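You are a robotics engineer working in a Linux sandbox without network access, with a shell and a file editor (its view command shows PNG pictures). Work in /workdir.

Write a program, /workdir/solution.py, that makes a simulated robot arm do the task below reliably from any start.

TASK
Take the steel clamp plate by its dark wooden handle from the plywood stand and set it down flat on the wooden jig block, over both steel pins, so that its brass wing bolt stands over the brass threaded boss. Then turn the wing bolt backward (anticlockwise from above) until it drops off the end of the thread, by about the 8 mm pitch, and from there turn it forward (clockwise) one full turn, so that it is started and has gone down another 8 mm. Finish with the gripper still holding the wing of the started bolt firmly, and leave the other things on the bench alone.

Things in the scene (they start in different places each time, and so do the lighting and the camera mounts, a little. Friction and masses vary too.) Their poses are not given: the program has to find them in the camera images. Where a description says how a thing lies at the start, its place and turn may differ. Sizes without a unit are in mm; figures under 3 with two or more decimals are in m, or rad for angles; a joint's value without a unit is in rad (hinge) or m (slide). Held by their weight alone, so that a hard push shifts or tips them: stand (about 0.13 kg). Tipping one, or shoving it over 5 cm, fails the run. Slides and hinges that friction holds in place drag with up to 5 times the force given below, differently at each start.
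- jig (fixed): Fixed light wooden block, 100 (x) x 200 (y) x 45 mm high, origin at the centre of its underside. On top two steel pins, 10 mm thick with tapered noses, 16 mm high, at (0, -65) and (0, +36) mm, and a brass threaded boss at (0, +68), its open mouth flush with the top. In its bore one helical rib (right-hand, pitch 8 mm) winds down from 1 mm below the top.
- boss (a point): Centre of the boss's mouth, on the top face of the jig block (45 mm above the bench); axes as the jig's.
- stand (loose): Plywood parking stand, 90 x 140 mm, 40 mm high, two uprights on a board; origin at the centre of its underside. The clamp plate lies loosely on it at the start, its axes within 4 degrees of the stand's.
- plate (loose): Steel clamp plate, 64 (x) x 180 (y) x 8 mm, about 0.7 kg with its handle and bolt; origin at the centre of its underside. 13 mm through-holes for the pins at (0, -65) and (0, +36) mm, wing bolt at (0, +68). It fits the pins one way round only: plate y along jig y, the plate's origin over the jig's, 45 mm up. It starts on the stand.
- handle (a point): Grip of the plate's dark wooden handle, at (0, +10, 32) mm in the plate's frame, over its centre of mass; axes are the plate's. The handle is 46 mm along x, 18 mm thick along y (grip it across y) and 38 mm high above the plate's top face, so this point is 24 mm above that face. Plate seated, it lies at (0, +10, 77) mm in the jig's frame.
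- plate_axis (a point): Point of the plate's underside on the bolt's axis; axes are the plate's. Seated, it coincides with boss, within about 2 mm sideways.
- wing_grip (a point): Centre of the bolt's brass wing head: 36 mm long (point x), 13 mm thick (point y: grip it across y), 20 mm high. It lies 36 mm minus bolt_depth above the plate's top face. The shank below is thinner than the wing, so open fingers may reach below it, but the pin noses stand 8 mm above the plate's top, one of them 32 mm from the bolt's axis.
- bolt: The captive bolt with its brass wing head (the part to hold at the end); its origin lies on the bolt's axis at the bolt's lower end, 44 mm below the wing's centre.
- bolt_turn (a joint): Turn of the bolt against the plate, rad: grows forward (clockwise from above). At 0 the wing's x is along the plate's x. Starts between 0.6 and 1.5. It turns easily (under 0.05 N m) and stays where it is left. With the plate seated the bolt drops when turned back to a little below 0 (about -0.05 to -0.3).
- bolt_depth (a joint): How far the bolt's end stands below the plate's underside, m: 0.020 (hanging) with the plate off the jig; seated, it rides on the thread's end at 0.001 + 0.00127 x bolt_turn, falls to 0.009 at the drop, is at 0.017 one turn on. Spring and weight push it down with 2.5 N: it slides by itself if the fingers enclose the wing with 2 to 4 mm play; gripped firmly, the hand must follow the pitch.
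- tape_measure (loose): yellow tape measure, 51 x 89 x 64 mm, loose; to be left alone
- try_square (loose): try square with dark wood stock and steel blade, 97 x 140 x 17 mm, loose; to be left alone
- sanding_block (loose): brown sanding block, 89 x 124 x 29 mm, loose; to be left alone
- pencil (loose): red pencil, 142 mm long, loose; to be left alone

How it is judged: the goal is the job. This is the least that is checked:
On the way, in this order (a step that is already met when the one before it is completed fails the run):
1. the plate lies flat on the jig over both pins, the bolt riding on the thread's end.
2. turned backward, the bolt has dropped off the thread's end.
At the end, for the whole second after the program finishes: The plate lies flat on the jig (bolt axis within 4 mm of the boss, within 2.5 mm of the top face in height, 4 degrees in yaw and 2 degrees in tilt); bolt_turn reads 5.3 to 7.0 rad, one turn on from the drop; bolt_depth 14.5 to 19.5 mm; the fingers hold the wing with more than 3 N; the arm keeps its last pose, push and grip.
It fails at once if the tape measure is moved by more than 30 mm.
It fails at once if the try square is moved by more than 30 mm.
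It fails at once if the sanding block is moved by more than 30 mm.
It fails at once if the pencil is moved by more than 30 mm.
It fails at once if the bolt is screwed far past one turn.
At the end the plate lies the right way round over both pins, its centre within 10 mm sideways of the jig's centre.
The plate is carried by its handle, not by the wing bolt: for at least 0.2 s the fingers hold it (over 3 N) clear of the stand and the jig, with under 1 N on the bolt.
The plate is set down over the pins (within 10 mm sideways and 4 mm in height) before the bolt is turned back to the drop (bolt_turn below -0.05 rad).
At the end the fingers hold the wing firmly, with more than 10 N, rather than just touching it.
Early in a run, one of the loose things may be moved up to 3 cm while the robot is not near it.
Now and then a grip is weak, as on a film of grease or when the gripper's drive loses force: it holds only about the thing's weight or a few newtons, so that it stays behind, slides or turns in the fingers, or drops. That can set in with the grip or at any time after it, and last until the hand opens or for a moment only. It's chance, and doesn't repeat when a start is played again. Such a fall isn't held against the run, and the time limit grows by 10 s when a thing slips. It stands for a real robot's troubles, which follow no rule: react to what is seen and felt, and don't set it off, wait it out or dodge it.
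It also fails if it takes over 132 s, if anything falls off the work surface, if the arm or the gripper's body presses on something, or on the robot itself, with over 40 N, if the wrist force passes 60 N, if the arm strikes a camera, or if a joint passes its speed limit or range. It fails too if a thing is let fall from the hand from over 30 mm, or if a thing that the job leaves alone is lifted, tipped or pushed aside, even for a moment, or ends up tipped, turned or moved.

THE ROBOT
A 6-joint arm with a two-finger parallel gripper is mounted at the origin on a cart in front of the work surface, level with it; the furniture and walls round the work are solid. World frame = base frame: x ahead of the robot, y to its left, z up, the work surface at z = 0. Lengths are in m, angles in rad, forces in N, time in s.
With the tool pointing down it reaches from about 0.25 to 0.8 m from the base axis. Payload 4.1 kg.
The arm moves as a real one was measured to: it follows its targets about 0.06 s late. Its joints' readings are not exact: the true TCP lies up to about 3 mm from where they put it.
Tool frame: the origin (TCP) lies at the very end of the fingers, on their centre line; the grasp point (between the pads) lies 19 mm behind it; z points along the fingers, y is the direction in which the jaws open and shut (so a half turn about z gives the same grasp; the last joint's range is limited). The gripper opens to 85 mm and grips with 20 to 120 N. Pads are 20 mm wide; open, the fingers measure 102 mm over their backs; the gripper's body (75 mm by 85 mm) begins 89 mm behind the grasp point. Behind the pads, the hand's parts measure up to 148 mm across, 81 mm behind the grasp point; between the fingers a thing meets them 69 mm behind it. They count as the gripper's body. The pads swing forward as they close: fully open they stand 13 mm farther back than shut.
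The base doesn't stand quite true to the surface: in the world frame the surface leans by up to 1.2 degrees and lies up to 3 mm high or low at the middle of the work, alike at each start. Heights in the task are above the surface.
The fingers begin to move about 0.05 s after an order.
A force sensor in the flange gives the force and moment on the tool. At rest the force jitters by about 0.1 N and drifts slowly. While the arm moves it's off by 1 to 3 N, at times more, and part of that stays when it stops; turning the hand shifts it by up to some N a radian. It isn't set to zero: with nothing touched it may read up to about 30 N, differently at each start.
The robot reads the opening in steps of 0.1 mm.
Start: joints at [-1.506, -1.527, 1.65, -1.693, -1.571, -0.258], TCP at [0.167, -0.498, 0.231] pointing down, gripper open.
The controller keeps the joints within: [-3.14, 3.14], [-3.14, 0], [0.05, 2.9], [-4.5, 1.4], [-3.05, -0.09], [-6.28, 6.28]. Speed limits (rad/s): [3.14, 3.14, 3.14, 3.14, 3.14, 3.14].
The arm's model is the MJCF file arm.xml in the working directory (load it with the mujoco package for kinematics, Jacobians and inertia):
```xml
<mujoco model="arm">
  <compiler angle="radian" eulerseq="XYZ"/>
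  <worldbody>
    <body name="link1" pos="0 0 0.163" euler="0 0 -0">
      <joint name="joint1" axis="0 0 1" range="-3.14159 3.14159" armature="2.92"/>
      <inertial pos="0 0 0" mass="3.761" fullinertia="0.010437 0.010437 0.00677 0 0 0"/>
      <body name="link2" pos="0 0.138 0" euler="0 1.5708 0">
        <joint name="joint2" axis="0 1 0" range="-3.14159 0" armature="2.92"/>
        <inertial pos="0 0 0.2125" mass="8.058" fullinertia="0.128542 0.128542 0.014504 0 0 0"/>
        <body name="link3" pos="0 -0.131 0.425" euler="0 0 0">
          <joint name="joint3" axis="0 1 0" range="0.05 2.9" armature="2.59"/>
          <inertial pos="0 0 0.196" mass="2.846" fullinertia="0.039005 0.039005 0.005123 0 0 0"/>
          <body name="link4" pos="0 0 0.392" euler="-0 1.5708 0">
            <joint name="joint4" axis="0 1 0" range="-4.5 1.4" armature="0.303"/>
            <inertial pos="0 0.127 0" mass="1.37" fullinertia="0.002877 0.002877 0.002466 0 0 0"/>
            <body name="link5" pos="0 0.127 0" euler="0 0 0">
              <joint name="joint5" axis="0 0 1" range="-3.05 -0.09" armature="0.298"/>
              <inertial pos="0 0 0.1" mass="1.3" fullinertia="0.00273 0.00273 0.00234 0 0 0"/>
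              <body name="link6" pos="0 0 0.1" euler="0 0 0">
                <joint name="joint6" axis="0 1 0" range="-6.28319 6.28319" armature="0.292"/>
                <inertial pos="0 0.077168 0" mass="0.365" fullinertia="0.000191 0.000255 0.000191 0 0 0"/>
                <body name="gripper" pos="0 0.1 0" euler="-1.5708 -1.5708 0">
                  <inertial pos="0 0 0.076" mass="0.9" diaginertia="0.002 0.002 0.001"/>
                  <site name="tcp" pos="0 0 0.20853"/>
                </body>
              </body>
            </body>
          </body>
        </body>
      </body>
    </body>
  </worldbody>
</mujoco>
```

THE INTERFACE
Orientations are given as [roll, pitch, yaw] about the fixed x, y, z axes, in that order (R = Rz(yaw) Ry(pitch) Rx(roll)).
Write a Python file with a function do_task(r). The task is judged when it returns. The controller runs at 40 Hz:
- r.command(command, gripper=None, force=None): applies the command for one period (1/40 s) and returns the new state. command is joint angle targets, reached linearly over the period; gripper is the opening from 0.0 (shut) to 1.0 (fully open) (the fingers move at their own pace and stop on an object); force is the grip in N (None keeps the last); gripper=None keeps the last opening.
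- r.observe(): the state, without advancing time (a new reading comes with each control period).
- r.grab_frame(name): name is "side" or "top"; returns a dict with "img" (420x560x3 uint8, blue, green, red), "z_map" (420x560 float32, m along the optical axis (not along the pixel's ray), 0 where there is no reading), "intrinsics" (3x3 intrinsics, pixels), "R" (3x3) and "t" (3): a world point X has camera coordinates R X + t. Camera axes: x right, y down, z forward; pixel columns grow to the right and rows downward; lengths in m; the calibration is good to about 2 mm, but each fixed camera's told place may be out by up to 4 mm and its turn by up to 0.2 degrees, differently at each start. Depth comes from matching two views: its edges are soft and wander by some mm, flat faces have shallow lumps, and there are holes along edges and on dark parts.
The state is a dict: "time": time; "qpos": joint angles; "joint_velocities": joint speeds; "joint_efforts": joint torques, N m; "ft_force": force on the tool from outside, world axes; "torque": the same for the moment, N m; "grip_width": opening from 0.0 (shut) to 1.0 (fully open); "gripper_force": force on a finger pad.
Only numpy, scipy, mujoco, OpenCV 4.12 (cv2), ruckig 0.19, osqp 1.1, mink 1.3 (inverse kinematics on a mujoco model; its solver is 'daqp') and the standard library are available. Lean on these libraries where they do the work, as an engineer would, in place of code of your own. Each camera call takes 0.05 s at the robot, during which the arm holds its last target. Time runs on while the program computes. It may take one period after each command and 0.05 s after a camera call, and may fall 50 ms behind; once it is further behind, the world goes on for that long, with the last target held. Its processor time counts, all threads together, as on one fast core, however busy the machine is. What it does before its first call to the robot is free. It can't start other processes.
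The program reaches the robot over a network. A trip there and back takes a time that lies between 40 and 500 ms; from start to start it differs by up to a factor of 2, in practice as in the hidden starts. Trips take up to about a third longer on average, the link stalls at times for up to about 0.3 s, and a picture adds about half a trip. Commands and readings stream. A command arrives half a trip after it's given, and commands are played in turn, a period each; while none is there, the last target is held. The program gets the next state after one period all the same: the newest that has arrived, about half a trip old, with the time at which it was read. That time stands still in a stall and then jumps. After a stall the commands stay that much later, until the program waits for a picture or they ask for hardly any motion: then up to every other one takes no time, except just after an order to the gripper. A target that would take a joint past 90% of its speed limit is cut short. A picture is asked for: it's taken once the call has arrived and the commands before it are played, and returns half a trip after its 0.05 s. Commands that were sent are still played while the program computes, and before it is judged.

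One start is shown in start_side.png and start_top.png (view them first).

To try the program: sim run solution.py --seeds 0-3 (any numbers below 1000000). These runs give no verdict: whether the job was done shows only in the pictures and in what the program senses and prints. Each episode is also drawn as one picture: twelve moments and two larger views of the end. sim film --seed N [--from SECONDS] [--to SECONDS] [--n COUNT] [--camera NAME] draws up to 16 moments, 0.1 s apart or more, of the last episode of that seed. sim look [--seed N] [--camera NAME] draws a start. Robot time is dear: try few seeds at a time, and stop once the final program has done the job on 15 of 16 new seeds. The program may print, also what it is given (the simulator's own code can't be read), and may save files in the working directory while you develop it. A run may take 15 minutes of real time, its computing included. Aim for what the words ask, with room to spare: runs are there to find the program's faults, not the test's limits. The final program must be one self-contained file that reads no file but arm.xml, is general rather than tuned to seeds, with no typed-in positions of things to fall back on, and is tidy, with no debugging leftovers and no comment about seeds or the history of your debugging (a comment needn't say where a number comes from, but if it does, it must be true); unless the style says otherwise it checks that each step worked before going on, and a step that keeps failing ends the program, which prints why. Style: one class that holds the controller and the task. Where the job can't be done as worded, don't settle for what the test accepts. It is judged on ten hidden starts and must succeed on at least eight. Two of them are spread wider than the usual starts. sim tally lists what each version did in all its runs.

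View /workdir/start_side.png

View /workdir/start_top.png

```bash
cd /workdir; ls -la; cat arm.xml; sim --help; sim run --help; sim film --help; sim look --help; nproc; python3 -V
```

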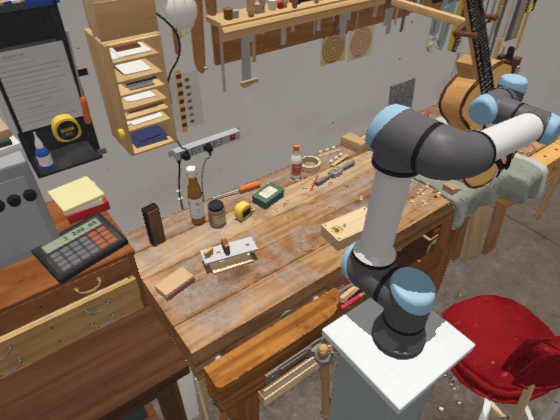

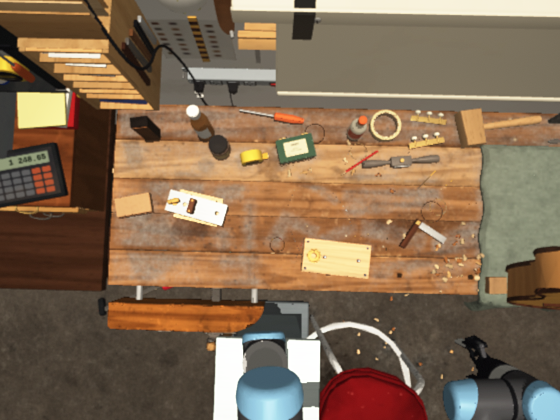

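```text
total 696
drwxr-xr-x  3 agent agent   4096 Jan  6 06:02 .
drwxr-xr-x 23 root  root    4096 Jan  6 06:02 ..
-rw-r--r--  1 agent agent   1909 Jan  1  1970 arm.xml
drwxr-xr-x  2 agent agent   4096 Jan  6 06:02 pics
-rw-r--r--  1 agent agent 385399 Jan  1  1970 start_side.png
-rw-r--r--  1 agent agent 303406 Jan  1  1970 start_top.png
<mujoco model="arm">
  <compiler angle="radian" eulerseq="XYZ"/>
  <worldbody>
    <body name="link1" pos="0 0 0.163" euler="0 0 -0">
      <joint name="joint1" axis="0 0 1" range="-3.14159 3.14159" armature="2.92"/>
      <inertial pos="0 0 0" mass="3.761" fullinertia="0.010437 0.010437 0.00677 0 0 0"/>
      <body name="link2" pos="0 0.138 0" euler="0 1.5708 0">
        <joint name="joint2" axis="0 1 0" range="-3.14159 0" armature="2.92"/>
        <inertial pos="0 0 0.2125" mass="8.058" fullinertia="0.128542 0.128542 0.014504 0 0 0"/>
        <body name="link3" pos="0 -0.131 0.425" euler="0 0 0">
          <joint name="joint3" axis="0 1 0" range="0.05 2.9" armature="2.59"/>
          <inertial pos="0 0 0.196" mass="2.846" fullinertia="0.039005 0.039005 0.005123 0 0 0"/>
          <body name="link4" pos="0 0 0.392" euler="-0 1.5708 0">
            <joint name="joint4" axis="0 1 0" range="-4.5 1.4" armature="0.303"/>
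            <inertial pos="0 0.127 0" mass="1.37" fullinertia="0.002877 0.002877 0.002466 0 0 0"/>
            <body name="link5" pos="0 0.127 0" euler="0 0 0">
              <joint name="joint5" axis="0 0 1" range="-3.05 -0.09" armature="0.298"/>
              <inertial pos="0 0 0.1" mass="1.3" fullinertia="0.00273 0.00273 0.00234 0 0 0"/>
              <body name="link6" pos="0 0 0.1" euler="0 0 0">
                <joint name="joint6" axis="0 1 0" range="-6.28319 6.28319" armature="0.292"/>
                <inertial pos="0 0.077168 0" mass="0.365" fullinertia="0.000191 0.000255 0.000191 0 0 0"/>
                <body name="gripper" pos="0 0.1 0" euler="-1.5708 -1.5708 0">
                  <inertial pos="0 0 0.076" mass="0.9" diaginertia="0.002 0.002 0.001"/>
                  <site name="tcp" pos="0 0 0.20853"/>
                </body>
              </body>
            </body>
          </body>
        </body>
      </body>
    </body>
  </worldbody>
</mujoco>usage: sim [-h] {run,look,film,tally} ...

positional arguments:
  {run,look,film,tally}

options:
  -h, --help            show this help message and exit
usage: sim run [-h] [--seeds SEEDS] [--film] program

positional arguments:
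  program

options:
  -h, --help     show this help message and exit
  --seeds SEEDS
  --film
usage: sim film [-h] [--seed SEED] [--from START] [--to STOP] [--n N]
                [--camera CAMERA]

options:
  -h, --help       show this help message and exit
  --seed SEED
  --from START
  --to STOP
  --n N
  --camera CAMERA
usage: sim look [-h] [--seed SEED] [--camera CAMERA]

options:
  -h, --help       show this help message and exit
  --seed SEED
  --camera CAMERA
4
Python 3.13.15
```

```bash
cd /workdir; mkdir -p dev data; cat > dev/grab.py <<'E'
import numpy as np, pickle, time, os
def do_task(r):
    s=r.observe(); print(s)
    out={'s':s,'fr':[]}
    for n in ['top','side','top','side','top']:
        f=r.grab_frame(n); out['fr'].append((n,f)); print(n,r.observe()['time'])
    k=len(os.listdir('data'))
    pickle.dump(out,open('data/g%02d.pkl'%k,'wb'))
    print(k,f['intrinsics'],f['R'],f['t'])
E
time sim run dev/grab.py --seeds 0-1; ls pics data; sim look --seed 2; sim tally
```

```text
seed 0: ran (3.46 s)
  peaks (forces smoothed over 0.04 s; joint_speed as a share of its limit): {'wrist_N': 0.03, 'joint_speed': 0.0}
  printed:
    {'time': 0.0, 'qpos': array([-1.506096, -1.527096,  1.649604, -1.6932  , -1.5708  , -0.258108]), 'joint_velocities': array([ 1.12247922e-03, -6.90604220e-04, -1.38331605e-03, -8.32447421e-04,
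           -1.18384583e-03, -1.03167901e-05]), 'joint_efforts': array([ 4.55496332e-01, -2.55229410e+01, -2.28818690e+01, -2.49940453e+00,
            1.14032942e-02,  6.30442112e-03]), 'ft_force': array([  7.20781525,  13.49203795, -22.57610992]), 'torque': array([ 0.45005148, -0.02851487,  0.12728706]), 'gripper_force': 0.0, 'grip_width': 0.9995316159250586}
    top 0.2667
    side 0.7167
    top 1.1833
    side 1.5917
    top 2.0333
    0 [[448.77844757   0.         272.13356907]
     [  0.         448.77844757 208.14246409]
     [  0.           0.           1.        ]] [[ 0.00416026 -0.99984648  0.01702059]
     [-0.99619756 -0.0056251  -0.08694129]
     [ 0.08702368 -0.01659417 -0.99606803]] [0.00349583 0.56373692 1.34529766]
seed 1: ran (4.6 s)
  peaks (forces smoothed over 0.04 s; joint_speed as a share of its limit): {'wrist_N': 0.03, 'joint_speed': 0.0}
  printed:
    {'time': 0.0, 'qpos': array([-1.506096, -1.527096,  1.649604, -1.6932  , -1.5708  , -0.258096]), 'joint_velocities': array([-1.89449896e-05,  1.14020245e-04, -1.13986994e-03, -2.14181472e-04,
            1.99238147e-03,  1.42989844e-03]), 'joint_efforts': array([ 4.58909191e-01, -2.55435786e+01, -2.28740797e+01, -2.49706730e+00,
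            2.87944635e-02,  1.46649920e-02]), 'ft_force': array([  1.90934679, -13.1200146 ,  -5.8285072 ]), 'torque': array([ 0.03494414, -0.00394404,  0.02973027]), 'gripper_force': 0.0, 'grip_width': 0.9995316159250586}
    top 0.4417
    side 1.1417
    top 1.7167
    side 2.475
    top 3.1167
    1 [[448.77844757   0.         272.13356907]
     [  0.         448.77844757 208.14246409]
     [  0.           0.           1.        ]] [[-0.01924792 -0.99957782  0.0217646 ]
     [-0.99786086  0.01784549 -0.0628907 ]
     [ 0.06247575 -0.02292856 -0.99778307]] [-0.00407707  0.53264808  1.35564057]
2 run
data:
g00.pkl
g01.pkl

pics:
picture: /workdir/pics/look_1.png
version 1, dev/grab.py: 2 runs, on seeds 0-1; peak wrist force 0 N, highest fall 0 mm, largest shift of a thing to be left alone 0 mm
The program as it stands hasn't run.

real	0m42.873s
user	0m0.039s
sys	0m0.008s
```

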